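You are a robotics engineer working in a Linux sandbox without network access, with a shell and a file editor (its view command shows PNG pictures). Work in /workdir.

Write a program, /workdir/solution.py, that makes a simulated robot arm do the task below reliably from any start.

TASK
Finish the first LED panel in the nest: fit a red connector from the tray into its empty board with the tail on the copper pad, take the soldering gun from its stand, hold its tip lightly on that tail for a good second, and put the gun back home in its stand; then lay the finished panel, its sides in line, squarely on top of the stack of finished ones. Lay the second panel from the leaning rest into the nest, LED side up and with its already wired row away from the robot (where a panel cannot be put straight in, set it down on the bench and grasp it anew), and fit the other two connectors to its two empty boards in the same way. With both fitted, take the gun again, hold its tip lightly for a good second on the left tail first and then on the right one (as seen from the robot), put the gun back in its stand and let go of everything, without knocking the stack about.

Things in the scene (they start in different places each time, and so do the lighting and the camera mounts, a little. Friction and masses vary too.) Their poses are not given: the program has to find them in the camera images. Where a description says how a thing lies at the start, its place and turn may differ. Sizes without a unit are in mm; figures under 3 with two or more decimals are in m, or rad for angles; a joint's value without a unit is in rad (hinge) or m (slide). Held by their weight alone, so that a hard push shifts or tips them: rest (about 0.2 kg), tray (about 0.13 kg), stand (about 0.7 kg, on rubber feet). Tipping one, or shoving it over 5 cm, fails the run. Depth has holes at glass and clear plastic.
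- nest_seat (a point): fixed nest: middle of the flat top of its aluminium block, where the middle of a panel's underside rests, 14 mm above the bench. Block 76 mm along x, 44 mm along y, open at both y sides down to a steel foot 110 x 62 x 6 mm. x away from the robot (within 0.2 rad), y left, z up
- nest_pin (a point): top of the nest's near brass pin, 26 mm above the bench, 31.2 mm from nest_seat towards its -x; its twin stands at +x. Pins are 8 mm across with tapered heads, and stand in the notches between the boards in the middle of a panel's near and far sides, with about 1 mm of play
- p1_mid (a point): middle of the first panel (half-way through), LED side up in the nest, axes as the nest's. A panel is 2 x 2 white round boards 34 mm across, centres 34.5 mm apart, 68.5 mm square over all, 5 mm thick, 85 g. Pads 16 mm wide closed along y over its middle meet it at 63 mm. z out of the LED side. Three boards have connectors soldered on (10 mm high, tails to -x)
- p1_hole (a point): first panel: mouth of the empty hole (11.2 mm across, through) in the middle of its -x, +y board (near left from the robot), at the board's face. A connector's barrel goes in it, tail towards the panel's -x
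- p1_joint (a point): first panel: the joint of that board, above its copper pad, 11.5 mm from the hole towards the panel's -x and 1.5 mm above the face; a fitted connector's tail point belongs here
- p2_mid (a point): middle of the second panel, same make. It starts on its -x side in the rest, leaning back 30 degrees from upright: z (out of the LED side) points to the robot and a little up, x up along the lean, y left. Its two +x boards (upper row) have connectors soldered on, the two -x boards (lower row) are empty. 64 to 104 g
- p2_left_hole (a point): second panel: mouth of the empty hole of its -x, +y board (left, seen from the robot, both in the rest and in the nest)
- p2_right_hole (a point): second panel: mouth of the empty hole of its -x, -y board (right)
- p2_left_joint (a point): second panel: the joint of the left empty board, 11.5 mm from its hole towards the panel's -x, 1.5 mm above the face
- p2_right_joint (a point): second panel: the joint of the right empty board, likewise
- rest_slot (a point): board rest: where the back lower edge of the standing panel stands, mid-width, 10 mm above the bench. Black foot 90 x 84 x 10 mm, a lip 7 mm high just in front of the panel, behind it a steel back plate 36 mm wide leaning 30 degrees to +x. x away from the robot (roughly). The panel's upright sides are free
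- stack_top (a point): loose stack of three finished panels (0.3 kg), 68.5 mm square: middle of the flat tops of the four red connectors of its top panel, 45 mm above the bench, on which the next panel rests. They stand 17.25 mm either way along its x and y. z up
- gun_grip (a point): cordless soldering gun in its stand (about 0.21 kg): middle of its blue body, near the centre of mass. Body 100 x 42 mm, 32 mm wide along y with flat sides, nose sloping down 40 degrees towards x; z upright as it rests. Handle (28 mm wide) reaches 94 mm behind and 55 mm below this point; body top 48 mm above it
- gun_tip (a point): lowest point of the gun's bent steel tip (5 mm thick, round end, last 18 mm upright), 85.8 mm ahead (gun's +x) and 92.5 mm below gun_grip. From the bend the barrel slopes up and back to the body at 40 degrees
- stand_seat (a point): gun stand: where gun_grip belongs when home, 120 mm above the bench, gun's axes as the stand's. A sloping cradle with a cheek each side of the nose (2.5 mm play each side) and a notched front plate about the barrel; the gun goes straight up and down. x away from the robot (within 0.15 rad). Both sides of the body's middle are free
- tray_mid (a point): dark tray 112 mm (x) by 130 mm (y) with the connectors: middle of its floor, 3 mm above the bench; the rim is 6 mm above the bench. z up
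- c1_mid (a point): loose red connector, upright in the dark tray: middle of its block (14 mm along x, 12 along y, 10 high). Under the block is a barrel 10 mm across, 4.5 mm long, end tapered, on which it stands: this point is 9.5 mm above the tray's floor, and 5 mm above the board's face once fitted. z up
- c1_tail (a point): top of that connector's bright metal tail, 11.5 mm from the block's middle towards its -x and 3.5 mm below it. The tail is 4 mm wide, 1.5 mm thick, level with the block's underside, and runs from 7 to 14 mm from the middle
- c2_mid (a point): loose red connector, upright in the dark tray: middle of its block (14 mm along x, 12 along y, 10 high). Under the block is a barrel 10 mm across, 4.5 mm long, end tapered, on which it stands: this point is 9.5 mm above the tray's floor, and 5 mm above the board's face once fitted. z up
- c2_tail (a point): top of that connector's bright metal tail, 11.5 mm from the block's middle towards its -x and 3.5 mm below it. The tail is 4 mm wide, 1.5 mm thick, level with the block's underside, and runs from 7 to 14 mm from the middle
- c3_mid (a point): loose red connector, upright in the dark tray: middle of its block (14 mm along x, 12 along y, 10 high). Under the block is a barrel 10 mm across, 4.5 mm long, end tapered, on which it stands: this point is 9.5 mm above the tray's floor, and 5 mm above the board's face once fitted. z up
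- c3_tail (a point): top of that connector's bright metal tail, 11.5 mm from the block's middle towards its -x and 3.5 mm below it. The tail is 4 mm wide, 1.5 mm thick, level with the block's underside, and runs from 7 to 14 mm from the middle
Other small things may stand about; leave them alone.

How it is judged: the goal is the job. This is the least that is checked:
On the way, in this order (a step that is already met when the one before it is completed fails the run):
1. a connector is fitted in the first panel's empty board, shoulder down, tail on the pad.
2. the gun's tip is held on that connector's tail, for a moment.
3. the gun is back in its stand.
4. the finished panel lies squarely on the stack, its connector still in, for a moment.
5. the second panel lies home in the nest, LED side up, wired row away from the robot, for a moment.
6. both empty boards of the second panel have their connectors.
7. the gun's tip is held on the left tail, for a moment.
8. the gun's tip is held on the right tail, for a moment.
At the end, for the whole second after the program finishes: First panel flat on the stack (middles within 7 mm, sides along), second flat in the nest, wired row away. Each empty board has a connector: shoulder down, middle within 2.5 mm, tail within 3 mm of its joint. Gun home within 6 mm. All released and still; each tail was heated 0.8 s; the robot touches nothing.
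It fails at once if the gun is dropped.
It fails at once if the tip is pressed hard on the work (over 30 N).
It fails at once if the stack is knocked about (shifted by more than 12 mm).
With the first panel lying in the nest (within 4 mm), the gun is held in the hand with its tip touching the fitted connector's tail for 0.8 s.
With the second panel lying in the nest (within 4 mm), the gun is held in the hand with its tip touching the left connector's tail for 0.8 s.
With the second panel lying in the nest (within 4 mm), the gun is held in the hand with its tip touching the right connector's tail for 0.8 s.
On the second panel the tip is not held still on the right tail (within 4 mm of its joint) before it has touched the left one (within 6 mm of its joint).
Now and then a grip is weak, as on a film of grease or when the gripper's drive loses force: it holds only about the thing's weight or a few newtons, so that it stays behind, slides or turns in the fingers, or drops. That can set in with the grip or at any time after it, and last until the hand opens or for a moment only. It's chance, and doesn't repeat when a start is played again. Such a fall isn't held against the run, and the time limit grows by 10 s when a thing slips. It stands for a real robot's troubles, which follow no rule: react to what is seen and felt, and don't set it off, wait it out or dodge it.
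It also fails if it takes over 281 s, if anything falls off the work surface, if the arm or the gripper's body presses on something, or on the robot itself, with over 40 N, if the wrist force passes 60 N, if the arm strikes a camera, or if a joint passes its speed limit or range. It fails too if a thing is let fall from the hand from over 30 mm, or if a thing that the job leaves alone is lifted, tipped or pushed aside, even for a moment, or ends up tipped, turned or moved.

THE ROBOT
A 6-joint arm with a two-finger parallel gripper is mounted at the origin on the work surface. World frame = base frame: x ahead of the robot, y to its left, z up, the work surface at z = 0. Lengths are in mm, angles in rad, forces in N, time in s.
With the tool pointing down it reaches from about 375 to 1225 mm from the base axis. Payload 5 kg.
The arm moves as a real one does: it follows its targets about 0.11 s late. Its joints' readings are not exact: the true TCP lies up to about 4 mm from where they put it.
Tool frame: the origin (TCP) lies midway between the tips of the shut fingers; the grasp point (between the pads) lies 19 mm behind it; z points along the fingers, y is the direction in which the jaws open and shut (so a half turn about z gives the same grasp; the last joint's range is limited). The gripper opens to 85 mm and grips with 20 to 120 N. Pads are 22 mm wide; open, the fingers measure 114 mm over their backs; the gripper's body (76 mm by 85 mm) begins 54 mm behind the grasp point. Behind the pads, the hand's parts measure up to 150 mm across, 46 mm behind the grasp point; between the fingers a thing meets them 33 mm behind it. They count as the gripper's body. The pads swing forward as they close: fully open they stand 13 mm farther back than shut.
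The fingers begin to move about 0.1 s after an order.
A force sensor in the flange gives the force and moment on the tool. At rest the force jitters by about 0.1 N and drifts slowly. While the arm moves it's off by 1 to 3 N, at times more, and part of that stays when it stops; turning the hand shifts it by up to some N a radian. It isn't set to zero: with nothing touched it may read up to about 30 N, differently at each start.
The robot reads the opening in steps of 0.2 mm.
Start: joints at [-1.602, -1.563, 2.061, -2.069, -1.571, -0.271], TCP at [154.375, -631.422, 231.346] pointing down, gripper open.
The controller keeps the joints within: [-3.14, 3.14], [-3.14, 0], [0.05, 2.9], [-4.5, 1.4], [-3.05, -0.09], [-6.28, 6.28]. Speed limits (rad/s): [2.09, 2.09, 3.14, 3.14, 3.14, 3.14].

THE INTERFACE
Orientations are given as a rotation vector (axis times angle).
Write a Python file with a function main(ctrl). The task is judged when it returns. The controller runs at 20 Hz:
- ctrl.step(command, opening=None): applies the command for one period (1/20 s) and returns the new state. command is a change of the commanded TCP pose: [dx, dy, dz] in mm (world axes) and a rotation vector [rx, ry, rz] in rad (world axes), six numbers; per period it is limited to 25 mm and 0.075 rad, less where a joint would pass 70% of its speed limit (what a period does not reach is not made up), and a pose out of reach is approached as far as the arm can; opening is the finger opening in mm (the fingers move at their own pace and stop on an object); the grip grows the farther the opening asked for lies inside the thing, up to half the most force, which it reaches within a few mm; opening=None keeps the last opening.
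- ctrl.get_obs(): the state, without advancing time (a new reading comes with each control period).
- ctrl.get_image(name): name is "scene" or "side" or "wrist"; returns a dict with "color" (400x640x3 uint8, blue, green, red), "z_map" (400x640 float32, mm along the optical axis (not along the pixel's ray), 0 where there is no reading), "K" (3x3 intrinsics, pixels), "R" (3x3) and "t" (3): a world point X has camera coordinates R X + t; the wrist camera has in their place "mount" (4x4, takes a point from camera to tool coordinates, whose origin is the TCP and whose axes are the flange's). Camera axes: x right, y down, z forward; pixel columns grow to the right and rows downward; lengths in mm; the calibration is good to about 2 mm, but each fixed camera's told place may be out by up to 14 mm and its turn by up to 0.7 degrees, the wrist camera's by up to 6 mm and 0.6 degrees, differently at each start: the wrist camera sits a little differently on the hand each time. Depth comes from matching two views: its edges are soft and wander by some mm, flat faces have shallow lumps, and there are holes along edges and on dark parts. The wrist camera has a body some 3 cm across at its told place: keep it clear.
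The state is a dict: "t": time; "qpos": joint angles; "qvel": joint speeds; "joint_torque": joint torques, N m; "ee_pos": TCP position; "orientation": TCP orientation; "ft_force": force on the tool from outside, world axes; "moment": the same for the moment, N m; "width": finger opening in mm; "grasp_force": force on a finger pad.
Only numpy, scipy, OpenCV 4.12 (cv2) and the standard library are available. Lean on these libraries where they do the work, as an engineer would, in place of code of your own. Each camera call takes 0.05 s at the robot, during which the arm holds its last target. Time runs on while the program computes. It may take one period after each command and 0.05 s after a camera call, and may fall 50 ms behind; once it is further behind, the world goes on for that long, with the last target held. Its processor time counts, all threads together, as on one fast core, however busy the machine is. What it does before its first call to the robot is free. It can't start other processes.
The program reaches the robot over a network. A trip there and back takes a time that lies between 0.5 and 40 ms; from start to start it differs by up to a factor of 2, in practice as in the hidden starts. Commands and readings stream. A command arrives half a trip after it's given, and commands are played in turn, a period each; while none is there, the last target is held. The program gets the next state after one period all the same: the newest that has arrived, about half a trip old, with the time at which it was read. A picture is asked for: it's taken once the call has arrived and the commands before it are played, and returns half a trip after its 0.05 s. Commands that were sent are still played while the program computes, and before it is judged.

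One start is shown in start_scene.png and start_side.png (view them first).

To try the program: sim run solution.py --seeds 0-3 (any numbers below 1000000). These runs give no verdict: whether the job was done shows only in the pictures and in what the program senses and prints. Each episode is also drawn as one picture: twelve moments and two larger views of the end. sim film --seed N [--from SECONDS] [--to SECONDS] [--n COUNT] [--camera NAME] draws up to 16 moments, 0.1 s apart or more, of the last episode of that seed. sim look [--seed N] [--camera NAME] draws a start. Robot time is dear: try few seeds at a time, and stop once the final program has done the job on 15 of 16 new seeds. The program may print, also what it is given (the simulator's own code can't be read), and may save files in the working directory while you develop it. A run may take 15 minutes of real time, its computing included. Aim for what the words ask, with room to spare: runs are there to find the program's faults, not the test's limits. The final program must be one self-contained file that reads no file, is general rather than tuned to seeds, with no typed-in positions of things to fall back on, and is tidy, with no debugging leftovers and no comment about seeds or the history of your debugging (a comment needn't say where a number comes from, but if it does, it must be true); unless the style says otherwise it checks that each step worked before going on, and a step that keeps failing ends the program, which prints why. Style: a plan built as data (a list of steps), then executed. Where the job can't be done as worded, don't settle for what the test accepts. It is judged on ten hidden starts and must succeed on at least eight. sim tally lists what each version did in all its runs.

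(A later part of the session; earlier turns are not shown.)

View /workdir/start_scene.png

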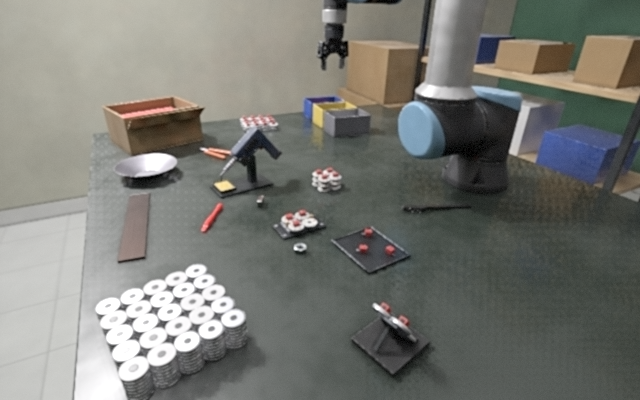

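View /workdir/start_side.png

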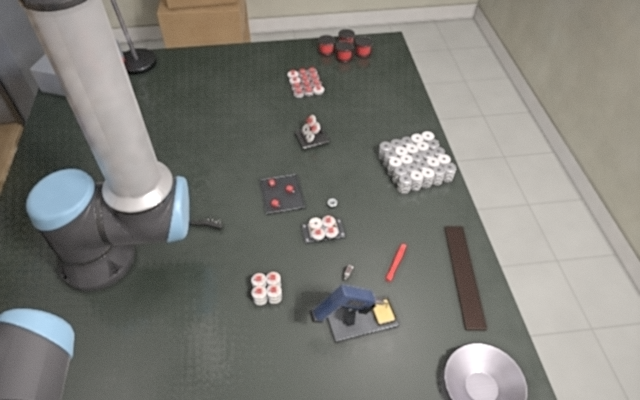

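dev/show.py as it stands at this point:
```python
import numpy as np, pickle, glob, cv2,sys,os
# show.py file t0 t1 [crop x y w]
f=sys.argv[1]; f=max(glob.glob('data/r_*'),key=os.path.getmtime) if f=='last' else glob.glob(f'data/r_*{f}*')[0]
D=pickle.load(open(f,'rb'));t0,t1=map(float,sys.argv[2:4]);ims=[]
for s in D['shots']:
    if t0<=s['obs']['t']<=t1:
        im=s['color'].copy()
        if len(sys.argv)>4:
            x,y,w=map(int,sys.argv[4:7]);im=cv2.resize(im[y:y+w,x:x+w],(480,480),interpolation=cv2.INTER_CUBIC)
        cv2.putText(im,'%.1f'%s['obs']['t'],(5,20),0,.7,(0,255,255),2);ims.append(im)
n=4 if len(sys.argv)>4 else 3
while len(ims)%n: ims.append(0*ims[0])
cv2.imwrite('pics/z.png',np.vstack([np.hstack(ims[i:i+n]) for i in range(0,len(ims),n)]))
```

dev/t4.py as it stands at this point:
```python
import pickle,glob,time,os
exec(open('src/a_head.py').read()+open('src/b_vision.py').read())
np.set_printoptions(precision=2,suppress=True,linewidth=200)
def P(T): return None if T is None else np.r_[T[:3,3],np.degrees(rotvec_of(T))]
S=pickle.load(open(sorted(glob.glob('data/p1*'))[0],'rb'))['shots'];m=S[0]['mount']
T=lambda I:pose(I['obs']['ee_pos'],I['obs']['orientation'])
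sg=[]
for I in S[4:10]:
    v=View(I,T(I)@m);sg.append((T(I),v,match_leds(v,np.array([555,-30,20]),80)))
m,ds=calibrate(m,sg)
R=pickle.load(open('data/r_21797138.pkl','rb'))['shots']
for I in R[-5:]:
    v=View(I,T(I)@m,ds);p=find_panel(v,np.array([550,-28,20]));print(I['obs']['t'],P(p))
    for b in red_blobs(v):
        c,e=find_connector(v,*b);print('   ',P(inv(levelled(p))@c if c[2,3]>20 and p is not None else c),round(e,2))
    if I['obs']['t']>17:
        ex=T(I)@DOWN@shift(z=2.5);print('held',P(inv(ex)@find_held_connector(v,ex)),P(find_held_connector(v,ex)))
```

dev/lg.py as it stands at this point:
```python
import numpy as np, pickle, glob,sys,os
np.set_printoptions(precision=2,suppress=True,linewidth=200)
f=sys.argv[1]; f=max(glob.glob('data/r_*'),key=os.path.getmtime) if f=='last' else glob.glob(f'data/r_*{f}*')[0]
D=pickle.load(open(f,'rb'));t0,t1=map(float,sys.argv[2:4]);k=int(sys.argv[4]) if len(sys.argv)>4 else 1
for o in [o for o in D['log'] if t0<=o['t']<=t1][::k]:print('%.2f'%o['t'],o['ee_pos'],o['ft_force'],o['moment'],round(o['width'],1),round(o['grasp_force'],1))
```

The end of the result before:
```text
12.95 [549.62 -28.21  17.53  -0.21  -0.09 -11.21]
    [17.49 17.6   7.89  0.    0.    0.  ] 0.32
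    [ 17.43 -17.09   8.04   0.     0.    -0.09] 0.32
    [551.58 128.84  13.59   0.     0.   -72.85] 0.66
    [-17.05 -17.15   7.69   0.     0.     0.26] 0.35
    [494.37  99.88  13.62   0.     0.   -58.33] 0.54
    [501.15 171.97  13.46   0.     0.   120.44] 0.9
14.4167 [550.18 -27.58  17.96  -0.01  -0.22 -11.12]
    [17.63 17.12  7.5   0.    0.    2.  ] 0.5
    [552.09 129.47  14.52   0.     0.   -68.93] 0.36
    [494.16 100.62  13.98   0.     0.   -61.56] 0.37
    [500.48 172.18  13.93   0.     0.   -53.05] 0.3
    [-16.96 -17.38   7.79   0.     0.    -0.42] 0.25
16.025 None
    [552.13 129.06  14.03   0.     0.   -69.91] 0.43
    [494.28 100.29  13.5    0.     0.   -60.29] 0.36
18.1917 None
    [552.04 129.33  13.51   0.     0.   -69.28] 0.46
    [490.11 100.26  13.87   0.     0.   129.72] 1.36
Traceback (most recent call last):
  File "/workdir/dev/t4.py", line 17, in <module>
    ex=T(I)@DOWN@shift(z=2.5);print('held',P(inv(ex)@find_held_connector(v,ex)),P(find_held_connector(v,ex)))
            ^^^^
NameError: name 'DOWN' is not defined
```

```bash
cd /workdir; sed -i "s#open('src/b_vision.py').read())#open('src/b_vision.py').read()+open('src/c_arm.py').read())#" dev/t4.py; python3 dev/t4.py | grep held; time sim run dev/run.py --seeds 0
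```

```text
held [ 2.08 -0.    0.53  0.   13.87 -0.  ] [494.96  99.19  13.84   7.58  12.44 -62.2 ]
held [ 0.38  0.    0.71  0.   14.16 -0.  ] [536.74  -7.93  45.04   1.53  14.11 -12.3 ]
seed 0: ran (59.88 s, 0.23 s of it while the program computed)
  peaks (forces smoothed over 0.04 s; joint_speed as a share of its limit): {'wrist_N': 40.27, 'joint_speed': 0.52}
  printed:
      13.5 mount [82.48, -20.94, -139.94, -14.47, -13.65, 89.34] 0.997556783566357 [20, 19, 20, 20, 19, 20, 20] [549.61, -28.14, 16.92, 0.0, 0.0, -11.17]
      14.8 tray [([552.04, 129.29, 13.93, 0.0, 0.0, -68.91], 0.39), ([494.25, 100.54, 13.71, 0.0, 0.0, -61.55], 0.34), ([500.49, 172.02, 13.12, 0.0, 0.0, -52.48], 0.29)]
      16.6 close [494.23, 100.48, 12.92, 0.0, 0.0, 121.01]
      18.3 grip 9.546000000000001 58.84823799133301 [0.02, 0.0, -0.17, 0.0, 20.48, 0.0]
      20.5 held [-0.36, -0.0, -0.36, -0.0, 12.75, -0.0] panel [0.13, 0.13, 0.18, -0.21, -0.04, -0.02]
      24.8 insert None -1.3000000000000966
      26.4 panel [549.36, -29.74, 16.99, -0.23, -0.04, -11.0]
      26.4   fitted (-17.25, 17.25) [0.02, 0.73, 0.09, 0.0, 0.0, 0.02] 0.34
      26.4   fitted (-17.25, -17.25) [0.13, 0.17, 0.1, 0.0, 0.0, 0.68] 0.36
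      28.9 gun [546.75, -307.45, 121.71, -0.29, -0.77, 1.74]
      29.7 gun [546.47, -307.55, 122.22, -1.46, -0.8, 2.85] 1.2814768644499381
      32.3 grip 31.08 58.88288497924805 [0.18, 0.0, -0.26, -0.0, -0.28, -0.0]
      34.3 held [0.01, 0.0, -0.38, 0.0, -0.26, 0.0] tip [86.95  1.38 94.86] [86.22 -0.   94.5 ]
      37.0 hover [-0.5, 0.0, 0.12, -0.0, -0.18, -0.0] [515.55, -23.29, 17.6, -0.36, 0.3, -11.0]
      42.4 touch [-0.09  0.91  1.28] 0.5873393306283248 0.44892494949228023 [1.4 1.  1.2 1.3 1.4 1.5 1.6 1.5 1.5 1.7 1.6 1.6 1.6 1.5 1.4 1.5 1.5 1.5 1.5 1.7 1.6 1.7 1.5 1.7 1.6 1.8 1.7 1.6 1.6 1.7]
      45.3 held [-0.02, 0.0, -0.39, -0.0, -0.46, -0.0] [ 0.06 -0.02]
      49.1 home [1.25 0.02 1.75] 0.3576328365116126
      50.7 gun [546.42, -307.05, 122.16, -1.64, -0.8, 3.08]
      52.0 stack [421.7, -185.92, 33.27, 0.0, 0.0, -14.4]
      54.3 panel [549.36, -29.65, 17.0, -0.2, 0.02, -10.99]
      54.3   fitted (-17.25, 17.25) [0.06, 0.73, 0.26, 0.0, 0.0, -0.49] 0.33
      54.3   fitted (-17.25, -17.25) [0.25, 0.14, 0.35, 0.0, 0.0, 1.64] 0.38
      57.6 grip 60.828 49.95026243253051 [0.6, 0.06, -0.2, -0.27, -0.05, 0.29]
    Traceback (most recent call last):
      File "/workdir/dev/run.py", line 869, in main
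        try: _main(w)
             ~~~~~^^^
      File "/workdir/dev/run.py", line 850, in main
        job.survey(); job.calibrate(); job.fit_connector(LEFT); job.solder(LEFT); job.find_stack(); job.stack_panel()
                                                                                                    ~~~~~~~~~~~~~~~^^
      File "/workdir/dev/run.py", line 838, in stack_panel
        self.carry_panel(self.panel, 0, self.stack @ shift(z=15))
        ~~~~~~~~~~~~~~~~^^^^^^^^^^^^^^^^^^^^^^^^^^^^^^^^^^^^^^^^^
      File "/workdir/dev/run.py", line 815, in carry_panel
        arm.rise(grasp[2, 3] + 25, speed=60)
        ~~~~~~~~^^^^^^^^^^^^^^^^^^^^^^^^^^^^
      File "/workdir/dev/run.py", line 597, in rise
        self.move(at_height(self.target, height), **options)
        ~~~~~~~~~^^^^^^^^^^^^^^^^^^^^^^^^^^^^^^^^^^^^^^^^^^^
      File "/workdir/dev/run.py", line 592, in move
        raise StepFailed("the hand met something on its way")
    program.StepFailed: the hand met something on its way
    
    saved /workdir/data/r_21905100.pkl
seed 0 drawn, picture: /workdir/pics/film_21_0.png
1 run

real	1m52.608s
user	0m0.028s
sys	0m0.004s
```

```bash
cd /workdir; python3 dev/lg.py last 21 25.4 2; echo;python3 dev/lg.py last 31 33 2; echo; python3 dev/lg.py last 56.2 58.4 2; python3 dev/show.py last 16 58
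```

View /workdir/pics/z.png

```text
21.03 [535.9   -7.84  28.21] [  0.66  10.46 -21.02] [0.18 0.06 0.04] 11.8 3.3
21.13 [535.95  -7.85  27.47] [  0.74  10.26 -20.64] [0.17 0.04 0.04] 11.8 3.3
21.23 [536.01  -7.87  27.41] [  0.77  10.27 -20.21] [0.17 0.06 0.04] 11.8 3.3
21.33 [536.02  -7.87  27.41] [  0.88  10.26 -20.3 ] [0.18 0.06 0.04] 11.8 3.3
21.43 [536.03  -7.87  27.42] [  0.57  10.2  -20.37] [0.17 0.06 0.04] 11.8 3.3
21.53 [536.04  -7.88  27.34] [  0.49  10.55 -20.21] [0.18 0.06 0.04] 11.8 3.3
21.63 [536.03  -7.87  27.16] [  0.78  10.2  -20.75] [0.17 0.05 0.04] 11.8 3.3
21.73 [536.03  -7.87  26.96] [  0.81  10.49 -20.73] [0.17 0.05 0.04] 11.8 3.3
21.83 [536.03  -7.87  26.76] [  0.93  10.69 -20.4 ] [0.18 0.05 0.04] 11.8 3.3
21.93 [536.03  -7.87  26.56] [  0.85  10.44 -20.08] [0.19 0.05 0.04] 11.8 3.3
22.03 [536.03  -7.87  26.36] [  0.76  10.57 -20.22] [0.18 0.05 0.04] 11.8 3.3
22.13 [536.03  -7.87  26.16] [  0.69  10.41 -20.47] [0.17 0.06 0.04] 11.8 3.3
22.23 [536.03  -7.87  25.96] [  0.44  10.54 -20.39] [0.18 0.06 0.03] 11.8 3.3
22.33 [536.03  -7.87  25.76] [  0.88  10.65 -20.49] [0.18 0.05 0.04] 11.8 3.3
22.43 [536.03  -7.87  25.56] [  0.96  10.83 -20.36] [0.19 0.04 0.04] 11.8 3.3
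22.53 [536.03  -7.87  25.36] [  0.9   10.62 -20.5 ] [0.19 0.04 0.04] 11.8 3.3
22.63 [536.03  -7.87  25.16] [  0.73  10.37 -20.72] [0.18 0.06 0.04] 11.8 3.3
22.73 [536.03  -7.87  24.96] [  0.75  10.54 -20.72] [0.16 0.04 0.04] 11.8 3.3
22.83 [536.03  -7.87  24.76] [  1.11  10.73 -20.52] [0.18 0.04 0.04] 11.8 3.3
22.93 [536.03  -7.87  24.56] [  0.74  10.83 -20.63] [0.18 0.06 0.04] 11.8 3.3
23.03 [536.03  -7.87  24.36] [  0.7   10.23 -20.42] [0.17 0.06 0.04] 11.8 3.3
23.13 [536.02  -7.87  24.16] [  1.03  10.1  -20.45] [0.16 0.05 0.03] 11.8 3.3
23.23 [536.03  -7.87  23.96] [  0.6   10.3  -20.31] [0.18 0.06 0.04] 11.8 3.3
23.33 [536.03  -7.87  23.76] [  0.73  10.44 -20.53] [0.17 0.06 0.03] 11.8 3.3
23.43 [536.03  -7.87  23.56] [  0.69  10.42 -20.42] [0.17 0.05 0.04] 11.8 3.3
23.53 [536.03  -7.87  23.36] [  0.64  10.6  -20.55] [0.18 0.06 0.03] 11.8 3.3
23.63 [536.03  -7.87  23.16] [  0.8    9.98 -20.62] [0.16 0.05 0.04] 11.8 3.3
23.73 [536.03  -7.87  22.96] [  0.52   9.84 -20.52] [0.16 0.06 0.04] 11.8 3.3
23.83 [536.04  -7.87  22.77] [  0.78  10.02 -20.16] [0.18 0.06 0.04] 11.8 3.3
23.93 [536.06  -7.88  22.58] [  0.85  10.22 -20.43] [0.19 0.05 0.05] 11.8 3.4
24.03 [536.05  -7.88  22.38] [  0.66  10.03 -20.55] [0.19 0.06 0.04] 11.8 3.4
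24.13 [536.06  -7.88  22.18] [  0.97  10.2  -20.6 ] [0.18 0.04 0.04] 11.8 3.4
24.23 [536.06  -7.88  21.99] [  1.07  10.1  -20.37] [0.19 0.04 0.04] 11.8 3.5
24.33 [536.06  -7.88  21.78] [  1.09   9.78 -20.17] [0.19 0.03 0.04] 11.8 3.3
24.43 [536.06  -7.88  21.58] [  1.13   9.76 -20.03] [0.18 0.04 0.03] 11.8 3.3
24.53 [536.06  -7.88  21.38] [  0.72   9.97 -20.04] [0.19 0.06 0.04] 11.8 3.3
24.63 [536.06  -7.88  21.18] [  0.72  10.4  -20.24] [0.2  0.05 0.03] 11.8 3.3
24.73 [536.06  -7.88  20.98] [  0.22  10.3  -19.92] [0.2  0.06 0.05] 11.8 3.3
24.83 [536.06  -7.88  20.78] [  0.24  10.61 -19.1 ] [0.19 0.1  0.04] 12.0 3.8
24.93 [536.16  -7.91  20.75] [  0.36  10.85 -18.37] [0.26 0.04 0.04] 13.8 1.0
25.03 [536.13  -7.87  20.7 ] [  0.74  11.04 -19.84] [0.36 0.   0.04] 17.8 0.4
25.13 [536.15  -7.85  20.69] [  1.65  11.39 -20.29] [ 0.47 -0.25  0.04] 20.0 0.6
25.23 [536.15  -7.85  20.69] [  1.63  11.18 -20.28] [ 0.47 -0.23  0.04] 20.0 0.6
25.33 [536.09  -7.83  20.85] [  1.51  11.03 -21.43] [ 0.36 -0.28  0.05] 20.0 0.5

31.03 [ 546.47 -307.55  124.21] [ -0.14   8.96 -19.92] [0.11 0.04 0.02] 57.5 0.0
31.13 [ 546.47 -307.55  124.22] [ -0.04   8.92 -19.98] [0.11 0.03 0.02] 51.7 0.0
31.23 [ 546.47 -307.55  124.21] [  0.29   9.24 -19.95] [0.11 0.04 0.03] 45.7 0.0
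31.33 [ 546.47 -307.55  124.22] [  0.19   9.09 -19.91] [0.12 0.03 0.02] 40.0 0.0
31.43 [ 546.47 -307.55  124.22] [  0.14   8.9  -20.1 ] [0.11 0.03 0.02] 34.2 0.0
31.53 [ 546.55 -307.67  124.42] [ -2.43  10.71 -14.53] [ 0.58  0.84 -0.01] 31.1 58.8
31.63 [ 546.53 -307.65  124.42] [ -1.94  10.19 -15.29] [ 0.47  0.68 -0.02] 31.1 58.9
31.73 [ 546.53 -307.65  124.42] [ -1.78  10.33 -15.12] [ 0.47  0.67 -0.02] 31.1 58.9
31.83 [ 546.53 -307.65  124.42] [ -1.93  10.3  -15.26] [ 0.47  0.67 -0.02] 31.1 58.9
31.93 [ 546.53 -307.65  124.42] [ -1.97  10.31 -15.31] [ 0.47  0.66 -0.01] 31.1 58.9
32.03 [ 546.53 -307.65  124.42] [ -1.88  10.25 -15.21] [ 0.48  0.67 -0.02] 31.1 58.9
32.13 [ 546.53 -307.65  124.42] [ -1.97  10.29 -15.21] [ 0.48  0.67 -0.01] 31.1 58.9
32.23 [ 546.53 -307.65  124.43] [ -1.85  10.32 -15.28] [ 0.47  0.66 -0.01] 31.1 58.9
32.33 [ 546.53 -307.65  124.42] [ -1.94  10.28 -15.15] [ 0.47  0.66 -0.01] 31.1 58.9
32.50 [ 546.52 -307.63  124.48] [ -0.87   9.68 -18.08] [ 0.2   0.31 -0.02] 31.1 59.0
32.60 [ 546.34 -307.42  125.34] [ -0.08   8.36 -22.91] [0.1  0.04 0.01] 31.1 59.5
32.70 [ 546.31 -307.39  127.74] [  0.42   9.35 -23.01] [0.11 0.02 0.02] 31.1 59.5
32.80 [ 546.33 -307.41  130.58] [ -0.26   8.87 -23.42] [0.11 0.05 0.02] 31.1 59.5
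32.90 [ 546.37 -307.45  133.02] [ -0.29   9.01 -23.08] [0.11 0.04 0.03] 31.1 59.5
33.00 [ 546.34 -307.43  134.31] [ -0.22   9.02 -23.31] [0.11 0.02 0.02] 31.1 59.5

56.20 [549.27 -29.63   3.79] [  0.45   9.76 -21.35] [0.16 0.06 0.04] 79.9 0.0
56.30 [549.33 -29.64   3.69] [  0.46   9.83 -21.39] [0.15 0.06 0.04] 79.9 0.0
56.40 [549.35 -29.65   3.69] [  0.46   9.87 -21.16] [0.16 0.08 0.04] 78.1 0.0
56.50 [549.36 -29.65   3.7 ] [  0.6    9.79 -21.29] [0.15 0.06 0.04] 74.1 0.0
56.60 [549.36 -29.65   3.7 ] [  0.65   9.99 -21.2 ] [0.16 0.06 0.04] 70.2 0.0
56.70 [549.36 -29.65   3.7 ] [  0.62  10.84 -20.25] [0.4  0.03 0.03] 66.2 0.4
56.80 [549.79 -29.7    4.05] [-5.66 13.92  1.23] [1.43 1.68 0.09] 62.8 26.5
56.90 [550.13 -29.76   4.5 ] [-10.73  16.13  13.3 ] [2.05 3.09 0.18] 60.8 49.7
57.00 [550.12 -29.75   4.55] [-10.38  15.74  11.69] [1.94 2.93 0.17] 60.8 49.9
57.10 [550.12 -29.75   4.55] [-10.03  15.82  11.34] [1.94 2.92 0.17] 60.8 50.0
57.20 [550.12 -29.75   4.56] [-10.22  15.86  11.59] [1.93 2.92 0.18] 60.8 50.0
57.30 [550.12 -29.75   4.56] [-10.37  15.86  11.48] [1.93 2.93 0.18] 60.8 50.0
57.40 [550.12 -29.75   4.55] [-10.2   15.65  11.15] [1.93 2.92 0.18] 60.8 50.0
57.50 [550.12 -29.75   4.55] [-10.33  15.88  11.26] [1.94 2.91 0.18] 60.8 50.0
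57.60 [550.12 -29.75   4.55] [-10.15  15.79  11.35] [1.94 2.92 0.17] 60.8 50.0
57.76 [550.12 -29.75   4.56] [-10.2   15.88  11.23] [1.93 2.9  0.18] 60.8 50.0
57.86 [550.01 -29.7    4.95] [-1.17 13.54 -8.8 ] [1.28 0.48 0.15] 60.4 54.3
57.96 [549.36 -29.5    7.2 ] [  1.92  13.08 -22.88] [ 0.81 -0.41 -0.04] 60.2 57.2
58.06 [549.55 -29.57   5.81] [  1.95  12.47 -21.17] [ 0.83 -0.3  -0.01] 60.2 57.2
58.16 [550.03 -29.74   4.69] [-11.64  16.81  16.45] [2.16 3.35 0.18] 60.2 58.3
58.26 [550.17 -29.76   4.65] [-12.67  17.08  17.49] [2.2  3.57 0.2 ] 60.2 58.3
58.36 [550.18 -29.76   4.66] [-12.67  16.85  17.26] [2.18 3.58 0.2 ] 60.2 58.3
```

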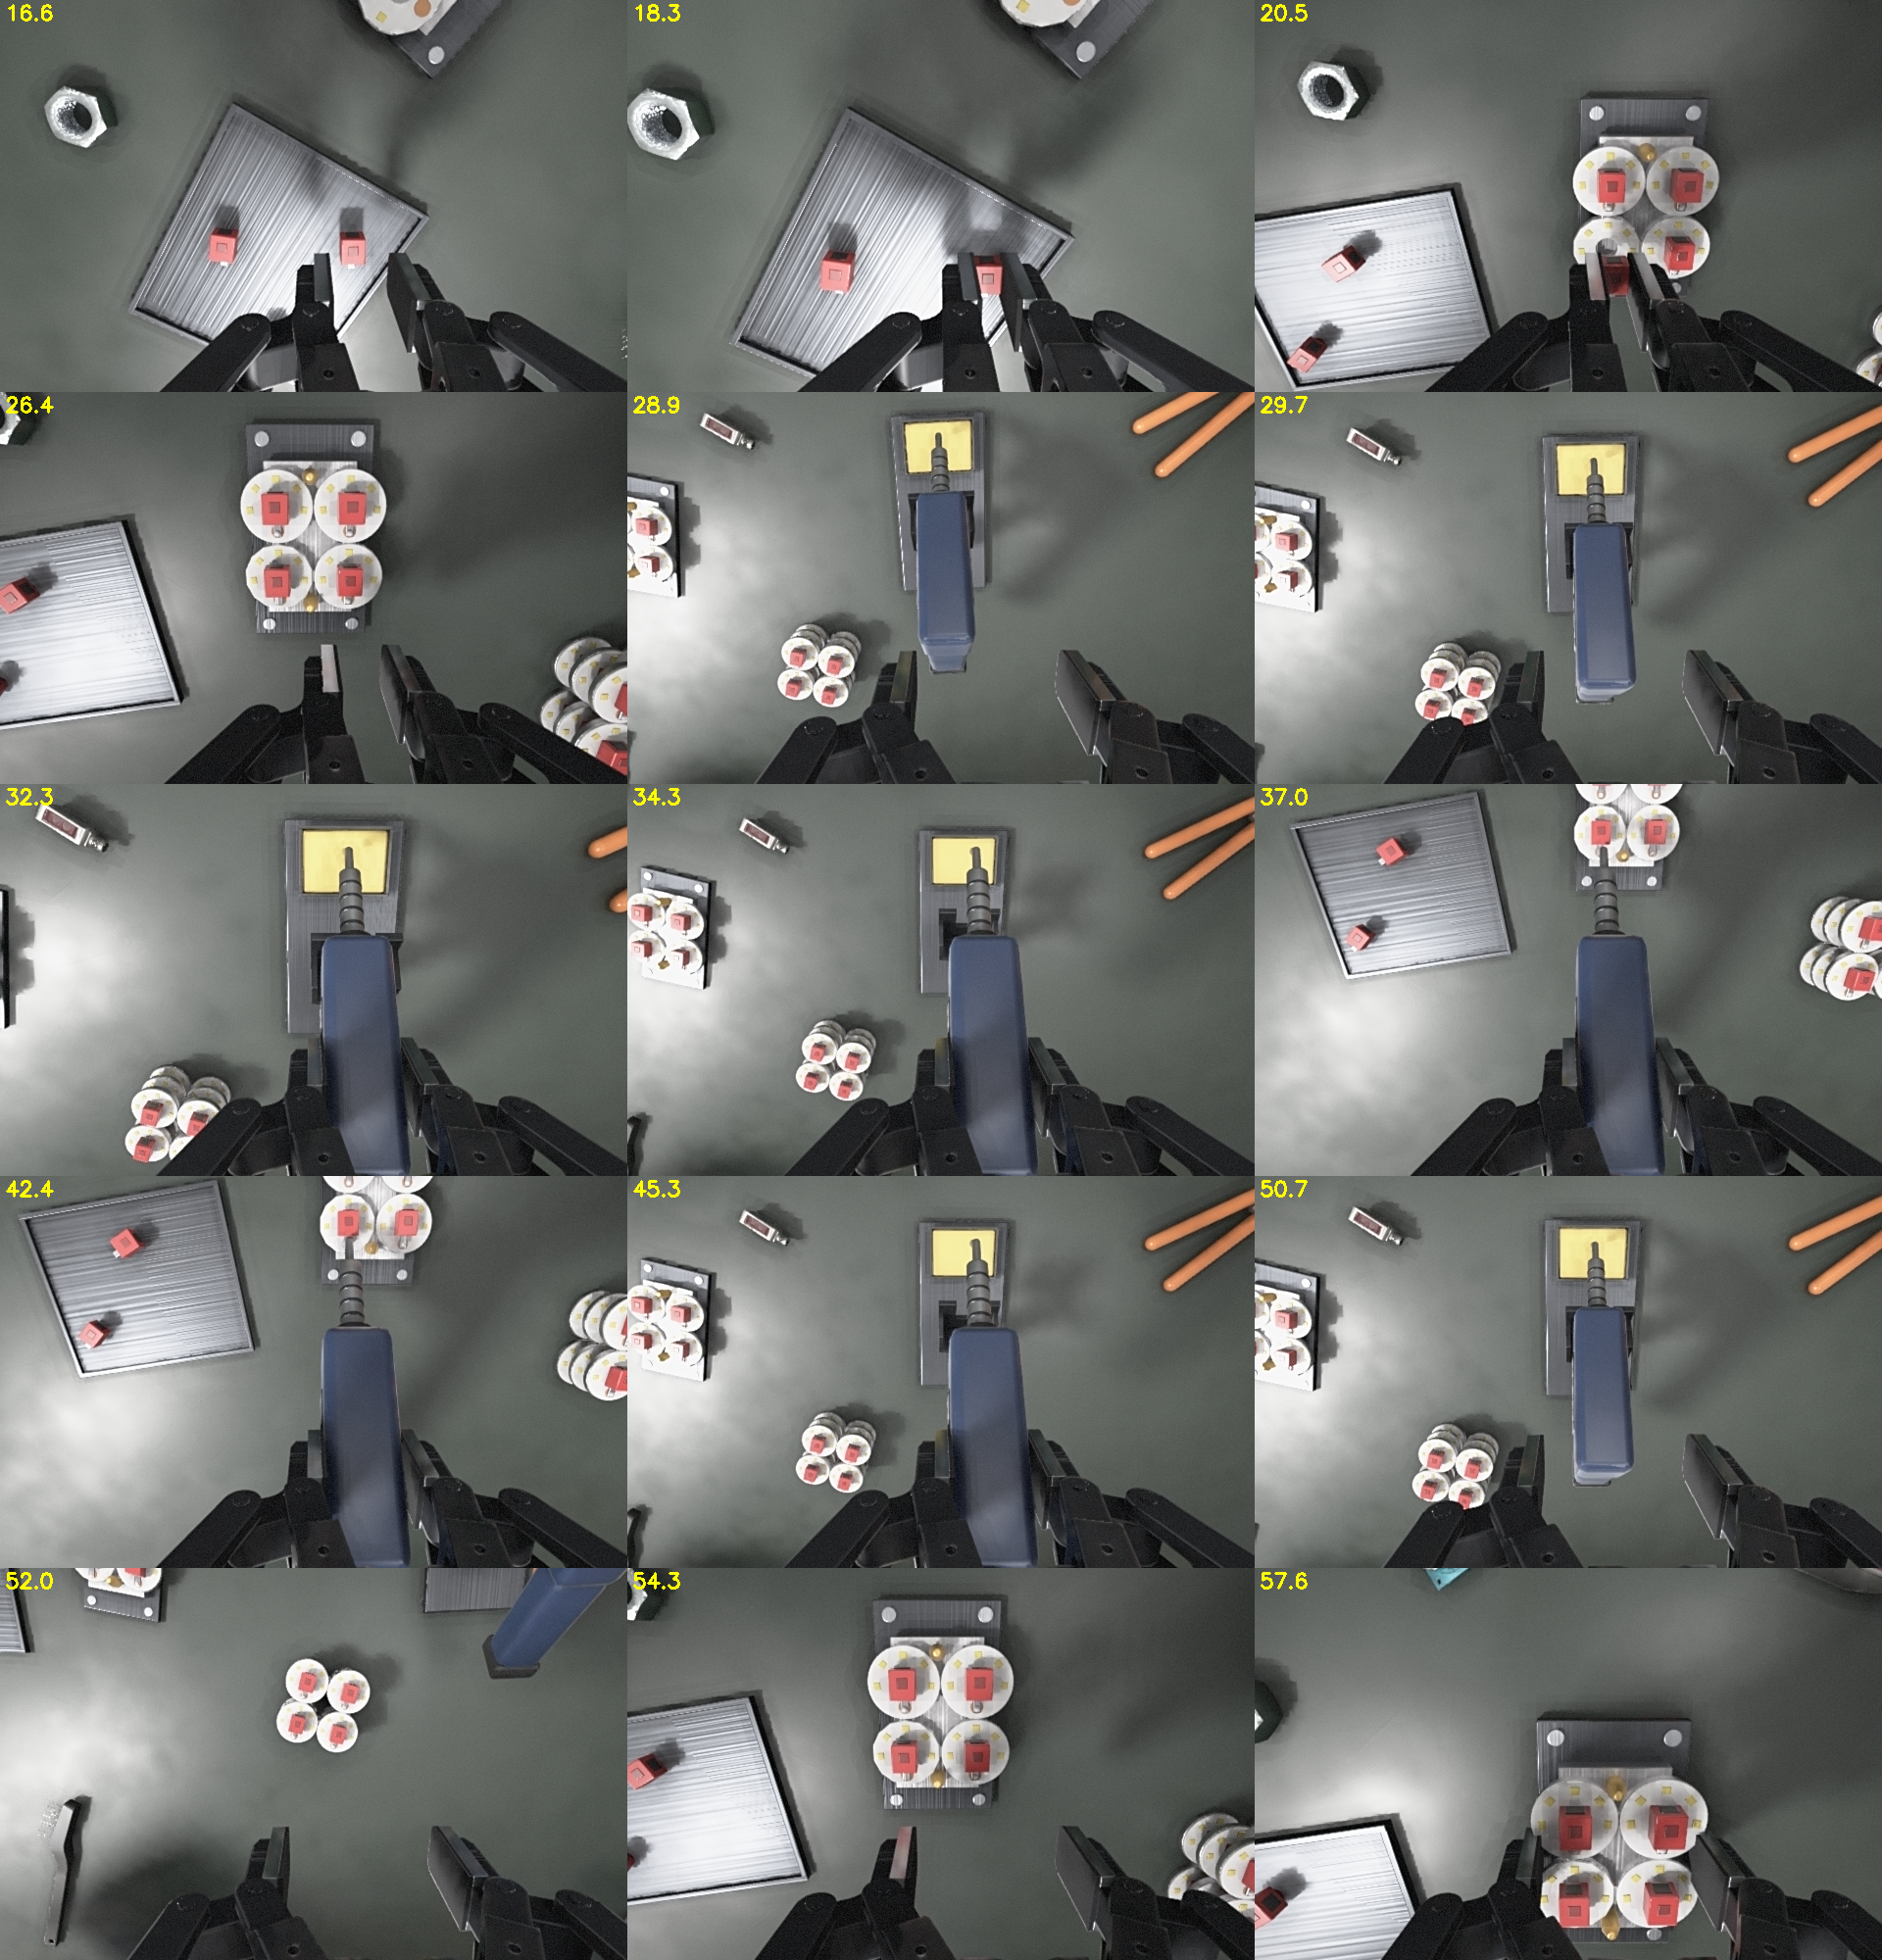

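```bash
cd /workdir; cat > dev/lib.py <<'E'
import pickle,glob,time,os
exec(''.join(open(f).read() for f in sorted(glob.glob('src/[a-c]_*.py'))))
np.set_printoptions(precision=2,suppress=True,linewidth=200)
def P(T): return None if T is None else np.r_[T[:3,3],np.degrees(rotvec_of(T))]
T=lambda I:pose(I['obs']['ee_pos'],I['obs']['orientation'])
def load(f): return pickle.load(open(glob.glob(f'data/r_*{f}*')[0],'rb'))
def V(I): return View(I,T(I)@I['cal'][0],I['cal'][1])
def at(D,t): return min(D['shots'],key=lambda s:abs(s['obs']['t']-t))
E
cat > dev/t5.py <<'E'
exec(open('dev/lib.py').read())
D=load('21905100')
for t in(18.3,20.5):
    I=at(D,t);v=V(I);ex=T(I)@DOWN@shift(z=2.5)
    x=np.arange(-10,14,1.);L=[apply(ex,np.c_[x,0*x+y,0*x+5]) for y in np.linspace(-2.5,1.5,9)]
    print(x);print(np.mean([v.sample(v.redness,l) for l in L],0).round())
    for l in L[::2]:print(apply(inv(ex),v.unproject(v.project(l),v.sample(cv2.medianBlur(v.depth.astype('f'),3),l)))[:,2].round(1))
for a,b in((30.7,31.3),(34.0,34.4),(36.8,37.1),(45.1,45.4),(50.4,50.8)):
    L=[o for o in D['log'] if a<o['t']<b];print(np.mean([o['ft_force'] for o in L],0),1000*np.mean([o['moment'] for o in L],0))
ims=[]
for t in(34.3,37,42.4):
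    I=at(D,t);v=V(I);im=cv2.resize(I['color'][20:170,315:395],None,fx=8,fy=8,interpolation=cv2.INTER_CUBIC)
    for p in v.project(apply(T(I),[[86.95,1.38,94.86],[86.95,1.38,76.86],[86,0,94.5]])):cv2.circle(im,tuple(((p+.5-(315,20))*8).astype(int)),2,(0,255,0),-1)
    ims.append(im)
cv2.imwrite('pics/z.png',np.hstack(ims))
E
python3 dev/t5.py; python3 dev/lg.py last 39.8 41.6
```

View /workdir/pics/z.png

```text
[-10.  -9.  -8.  -7.  -6.  -5.  -4.  -3.  -2.  -1.   0.   1.   2.   3.   4.   5.   6.   7.   8.   9.  10.  11.  12.  13.]
[-7. -7. -4.  8. 38. 60. 68. 70. 67. 58. 49. 47. 50. 58. 71. 78. 80. 75. 53. 24.  9.  8.  7.  1.]
[-10.3 -10.1  -8.9  -3.3   2.9   4.7   4.7   4.4   4.3   4.4   4.3   4.    4.1   4.7   4.9   4.6   4.5   3.8   2.8   1.2  -0.5  -1.9  -4.9  -8.2]
[-10.3 -10.1  -9.2  -1.9   3.7   4.4   4.5   4.5   4.2   4.5   4.4   4.6   4.9   4.8   4.3   4.3   4.3   3.8   3.1   1.7   0.5  -1.4  -3.7  -8.1]
[-10.3 -10.   -7.   -1.2   3.4   4.3   4.1   4.3   4.3   4.7   4.8   5.1   5.    5.    4.4   4.7   4.4   3.7   3.2   2.6   0.9  -0.8  -3.3  -6.7]
[-8.6 -7.5 -4.8  0.1  3.2  4.2  4.1  4.2  4.4  4.4  4.9  4.7  4.8  4.6  4.4  4.6  4.6  4.3  3.4  2.5  0.7 -0.4 -2.9 -7.8]
[101.5 137.4 137.4   4.5   5.6   4.9   4.5   4.4   4.4   4.4   4.7   5.1   5.1   4.7   4.3   4.7   4.5   4.4   3.4   2.4   0.8  -0.9  -3.3  -8. ]
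[-10.  -9.  -8.  -7.  -6.  -5.  -4.  -3.  -2.  -1.   0.   1.   2.   3.   4.   5.   6.   7.   8.   9.  10.  11.  12.  13.]
[-4. -3.  3. 23. 48. 57. 51. 44. 36. 27. 21. 19. 20. 24. 31. 36. 39. 46. 40. 21. 11. 10.  9.  5.]
[-43.5 -42.7 -33.2 137.4   3.5   4.6   4.7   4.7   4.5   4.9   4.8   4.6   4.7   4.4   4.1   4.5   4.3   3.9   2.9   1.5  -0.5  -3.  -11.8 -22. ]
[-43.5 -42.3 107.3 137.4   4.6   4.7   4.5   4.6   4.6   5.1   4.7   4.8   4.9   4.6   4.4   4.7   4.6   4.    3.3   1.8   0.2  -2.7 -11.1 -22.3]
[-42.8 -36.5  78.7  18.    4.2   4.7   4.4   4.7   4.5   5.2   4.9   4.9   5.1   4.7   4.6   4.7   4.4   3.7   2.8   2.4   0.7  -2.1  -6.7 -19.9]
[-35.8 -23.   -6.4   1.6   4.4   4.7   4.4   4.2   4.4   4.8   4.8   5.3   5.    4.6   4.4   4.6   4.4   3.8   3.2   2.1   1.   -0.9  -4.3 -15.6]
[137.4 137.4  22.3  18.    8.9   6.6   5.2   4.4   4.7   4.7   4.7   5.    4.9   4.3   4.2   4.5   4.4   4.    2.8   2.1   1.2  -0.6  -3.2 -12.8]
[  0.04   9.11 -19.99] [116.76  33.17  19.43]
[  0.05   8.78 -23.29] [94.97 31.76 21.14]
[  0.56  10.38 -22.66] [170.17  54.28  39.08]
[  0.18   9.06 -23.43] [103.23  22.39  14.95]
[ -0.02   9.13 -21.19] [105.88  39.    18.39]
39.83 [439.33  11.4  117.81] [  0.74  10.21 -22.56] [0.17 0.04 0.03] 31.1 59.4
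39.88 [439.33  11.4  117.73] [  0.66  10.54 -22.62] [0.18 0.05 0.04] 31.1 59.4
39.92 [439.33  11.4  117.66] [  0.79  10.51 -22.43] [0.18 0.05 0.04] 31.1 59.4
39.98 [439.33  11.4  117.58] [  0.69  10.39 -22.76] [0.18 0.04 0.04] 31.1 59.4
40.02 [439.33  11.4  117.51] [  0.67  10.47 -22.92] [0.18 0.04 0.04] 31.1 59.4
40.08 [439.33  11.4  117.43] [  0.34  10.47 -22.81] [0.18 0.04 0.04] 31.1 59.4
40.12 [439.33  11.4  117.35] [  0.48  10.44 -22.91] [0.17 0.04 0.04] 31.1 59.4
40.17 [439.33  11.4  117.28] [  0.82  10.55 -22.61] [0.18 0.05 0.04] 31.1 59.4
40.23 [439.33  11.4  117.2 ] [  0.57  10.44 -22.92] [0.17 0.04 0.04] 31.1 59.4
40.27 [439.33  11.4  117.13] [  0.78  10.31 -22.7 ] [0.17 0.05 0.03] 31.1 59.4
40.33 [439.33  11.4  117.06] [  0.73  10.26 -22.93] [0.17 0.04 0.04] 31.1 59.4
40.38 [439.33  11.4  116.98] [  0.67  10.36 -22.81] [0.18 0.05 0.04] 31.1 59.4
40.42 [439.33  11.4  116.91] [  0.6   10.57 -22.72] [0.18 0.05 0.04] 31.1 59.4
40.48 [439.33  11.4  116.83] [  0.58  10.47 -22.68] [0.17 0.05 0.04] 31.1 59.4
40.52 [439.33  11.4  116.76] [  0.67  10.6  -22.57] [0.18 0.05 0.04] 31.1 59.4
40.58 [439.34  11.4  116.69] [  0.9   10.74 -22.34] [0.19 0.04 0.05] 31.1 59.4
40.62 [439.35  11.39 116.62] [  0.71  10.86 -22.47] [0.19 0.03 0.04] 31.1 59.4
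40.67 [439.36  11.39 116.56] [  0.51  10.73 -22.1 ] [0.2  0.04 0.05] 31.1 59.4
40.73 [439.37  11.39 116.49] [  0.49  10.79 -21.79] [0.19 0.04 0.04] 31.1 59.4
40.77 [439.38  11.38 116.43] [  0.45  10.82 -21.48] [0.18 0.04 0.04] 31.1 59.4
40.83 [439.4   11.38 116.37] [  0.33  10.96 -21.64] [0.19 0.03 0.05] 31.1 59.5
40.88 [439.4   11.37 116.38] [  0.07  10.93 -21.33] [0.19 0.02 0.05] 31.1 59.5
40.92 [439.41  11.37 116.42] [  0.1   10.84 -21.72] [0.2  0.03 0.05] 31.1 59.5
40.98 [439.41  11.37 116.39] [  0.23  10.78 -21.54] [0.2  0.04 0.04] 31.1 59.5
41.02 [439.41  11.37 116.35] [  0.07  10.97 -21.38] [0.2  0.05 0.04] 31.1 59.5
41.08 [439.41  11.37 116.34] [  0.1   10.84 -21.3 ] [0.2  0.04 0.04] 31.1 59.5
41.12 [439.42  11.37 116.33] [  0.07  10.95 -21.19] [0.2  0.05 0.05] 31.1 59.5
41.17 [439.42  11.37 116.32] [  0.2   10.96 -21.13] [0.19 0.05 0.04] 31.1 59.5
41.23 [439.42  11.37 116.32] [  0.24  10.87 -21.18] [0.2  0.05 0.04] 31.1 59.5
41.27 [439.42  11.37 116.32] [  0.21  10.85 -21.23] [0.19 0.03 0.05] 31.1 59.5
41.33 [439.42  11.37 116.31] [  0.34  10.87 -21.05] [0.19 0.03 0.05] 31.1 59.5
41.38 [439.43  11.37 116.31] [  0.09  10.87 -21.13] [0.19 0.04 0.04] 31.1 59.5
41.42 [439.43  11.37 116.3 ] [  0.4   10.95 -21.11] [0.2  0.04 0.04] 31.1 59.5
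41.48 [439.43  11.36 116.3 ] [  0.3   11.   -21.08] [0.2  0.04 0.05] 31.1 59.5
41.52 [439.43  11.37 116.3 ] [  0.15  10.82 -21.18] [0.2  0.05 0.04] 31.1 59.5
41.58 [439.43  11.36 116.29] [  0.05  10.81 -21.35] [0.2  0.05 0.04] 31.1 59.5
```

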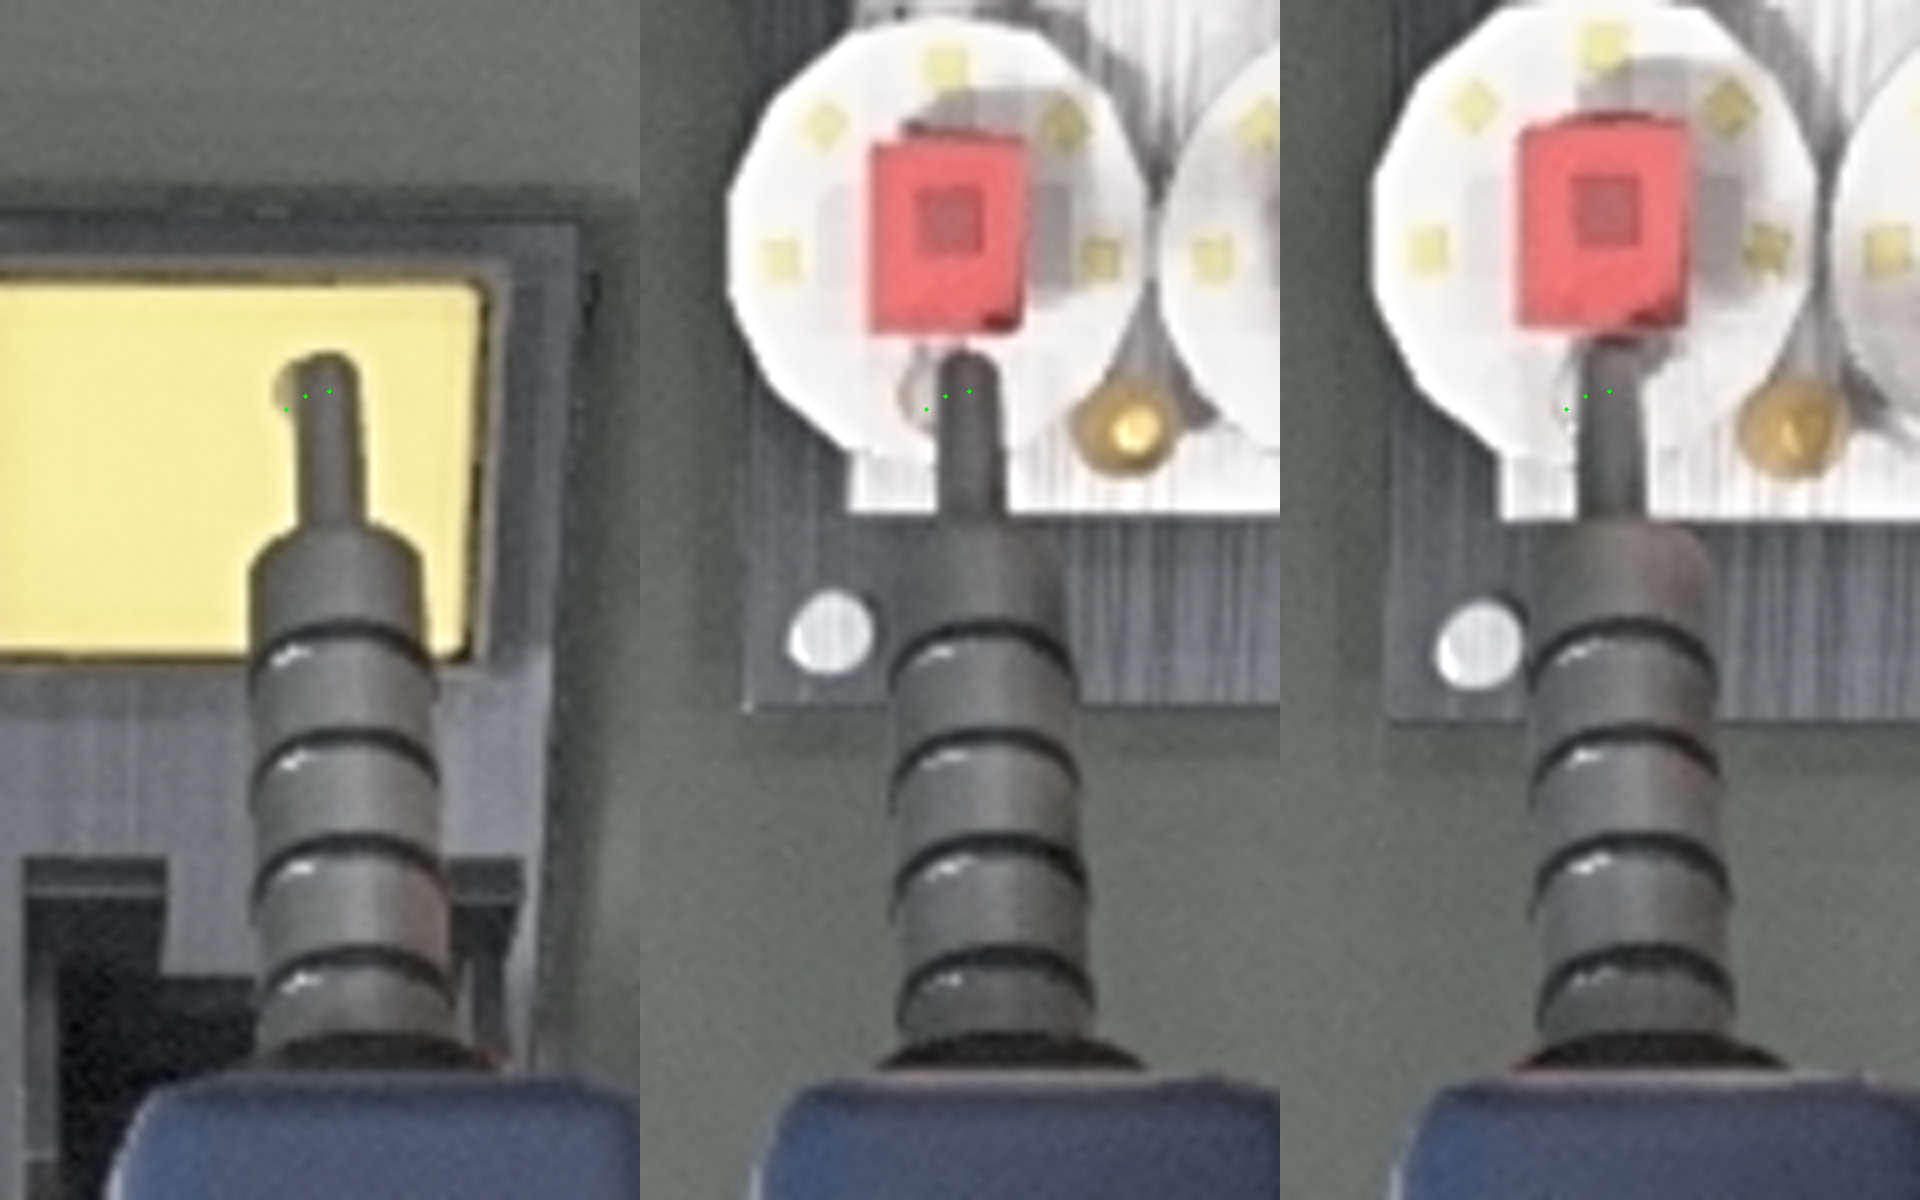

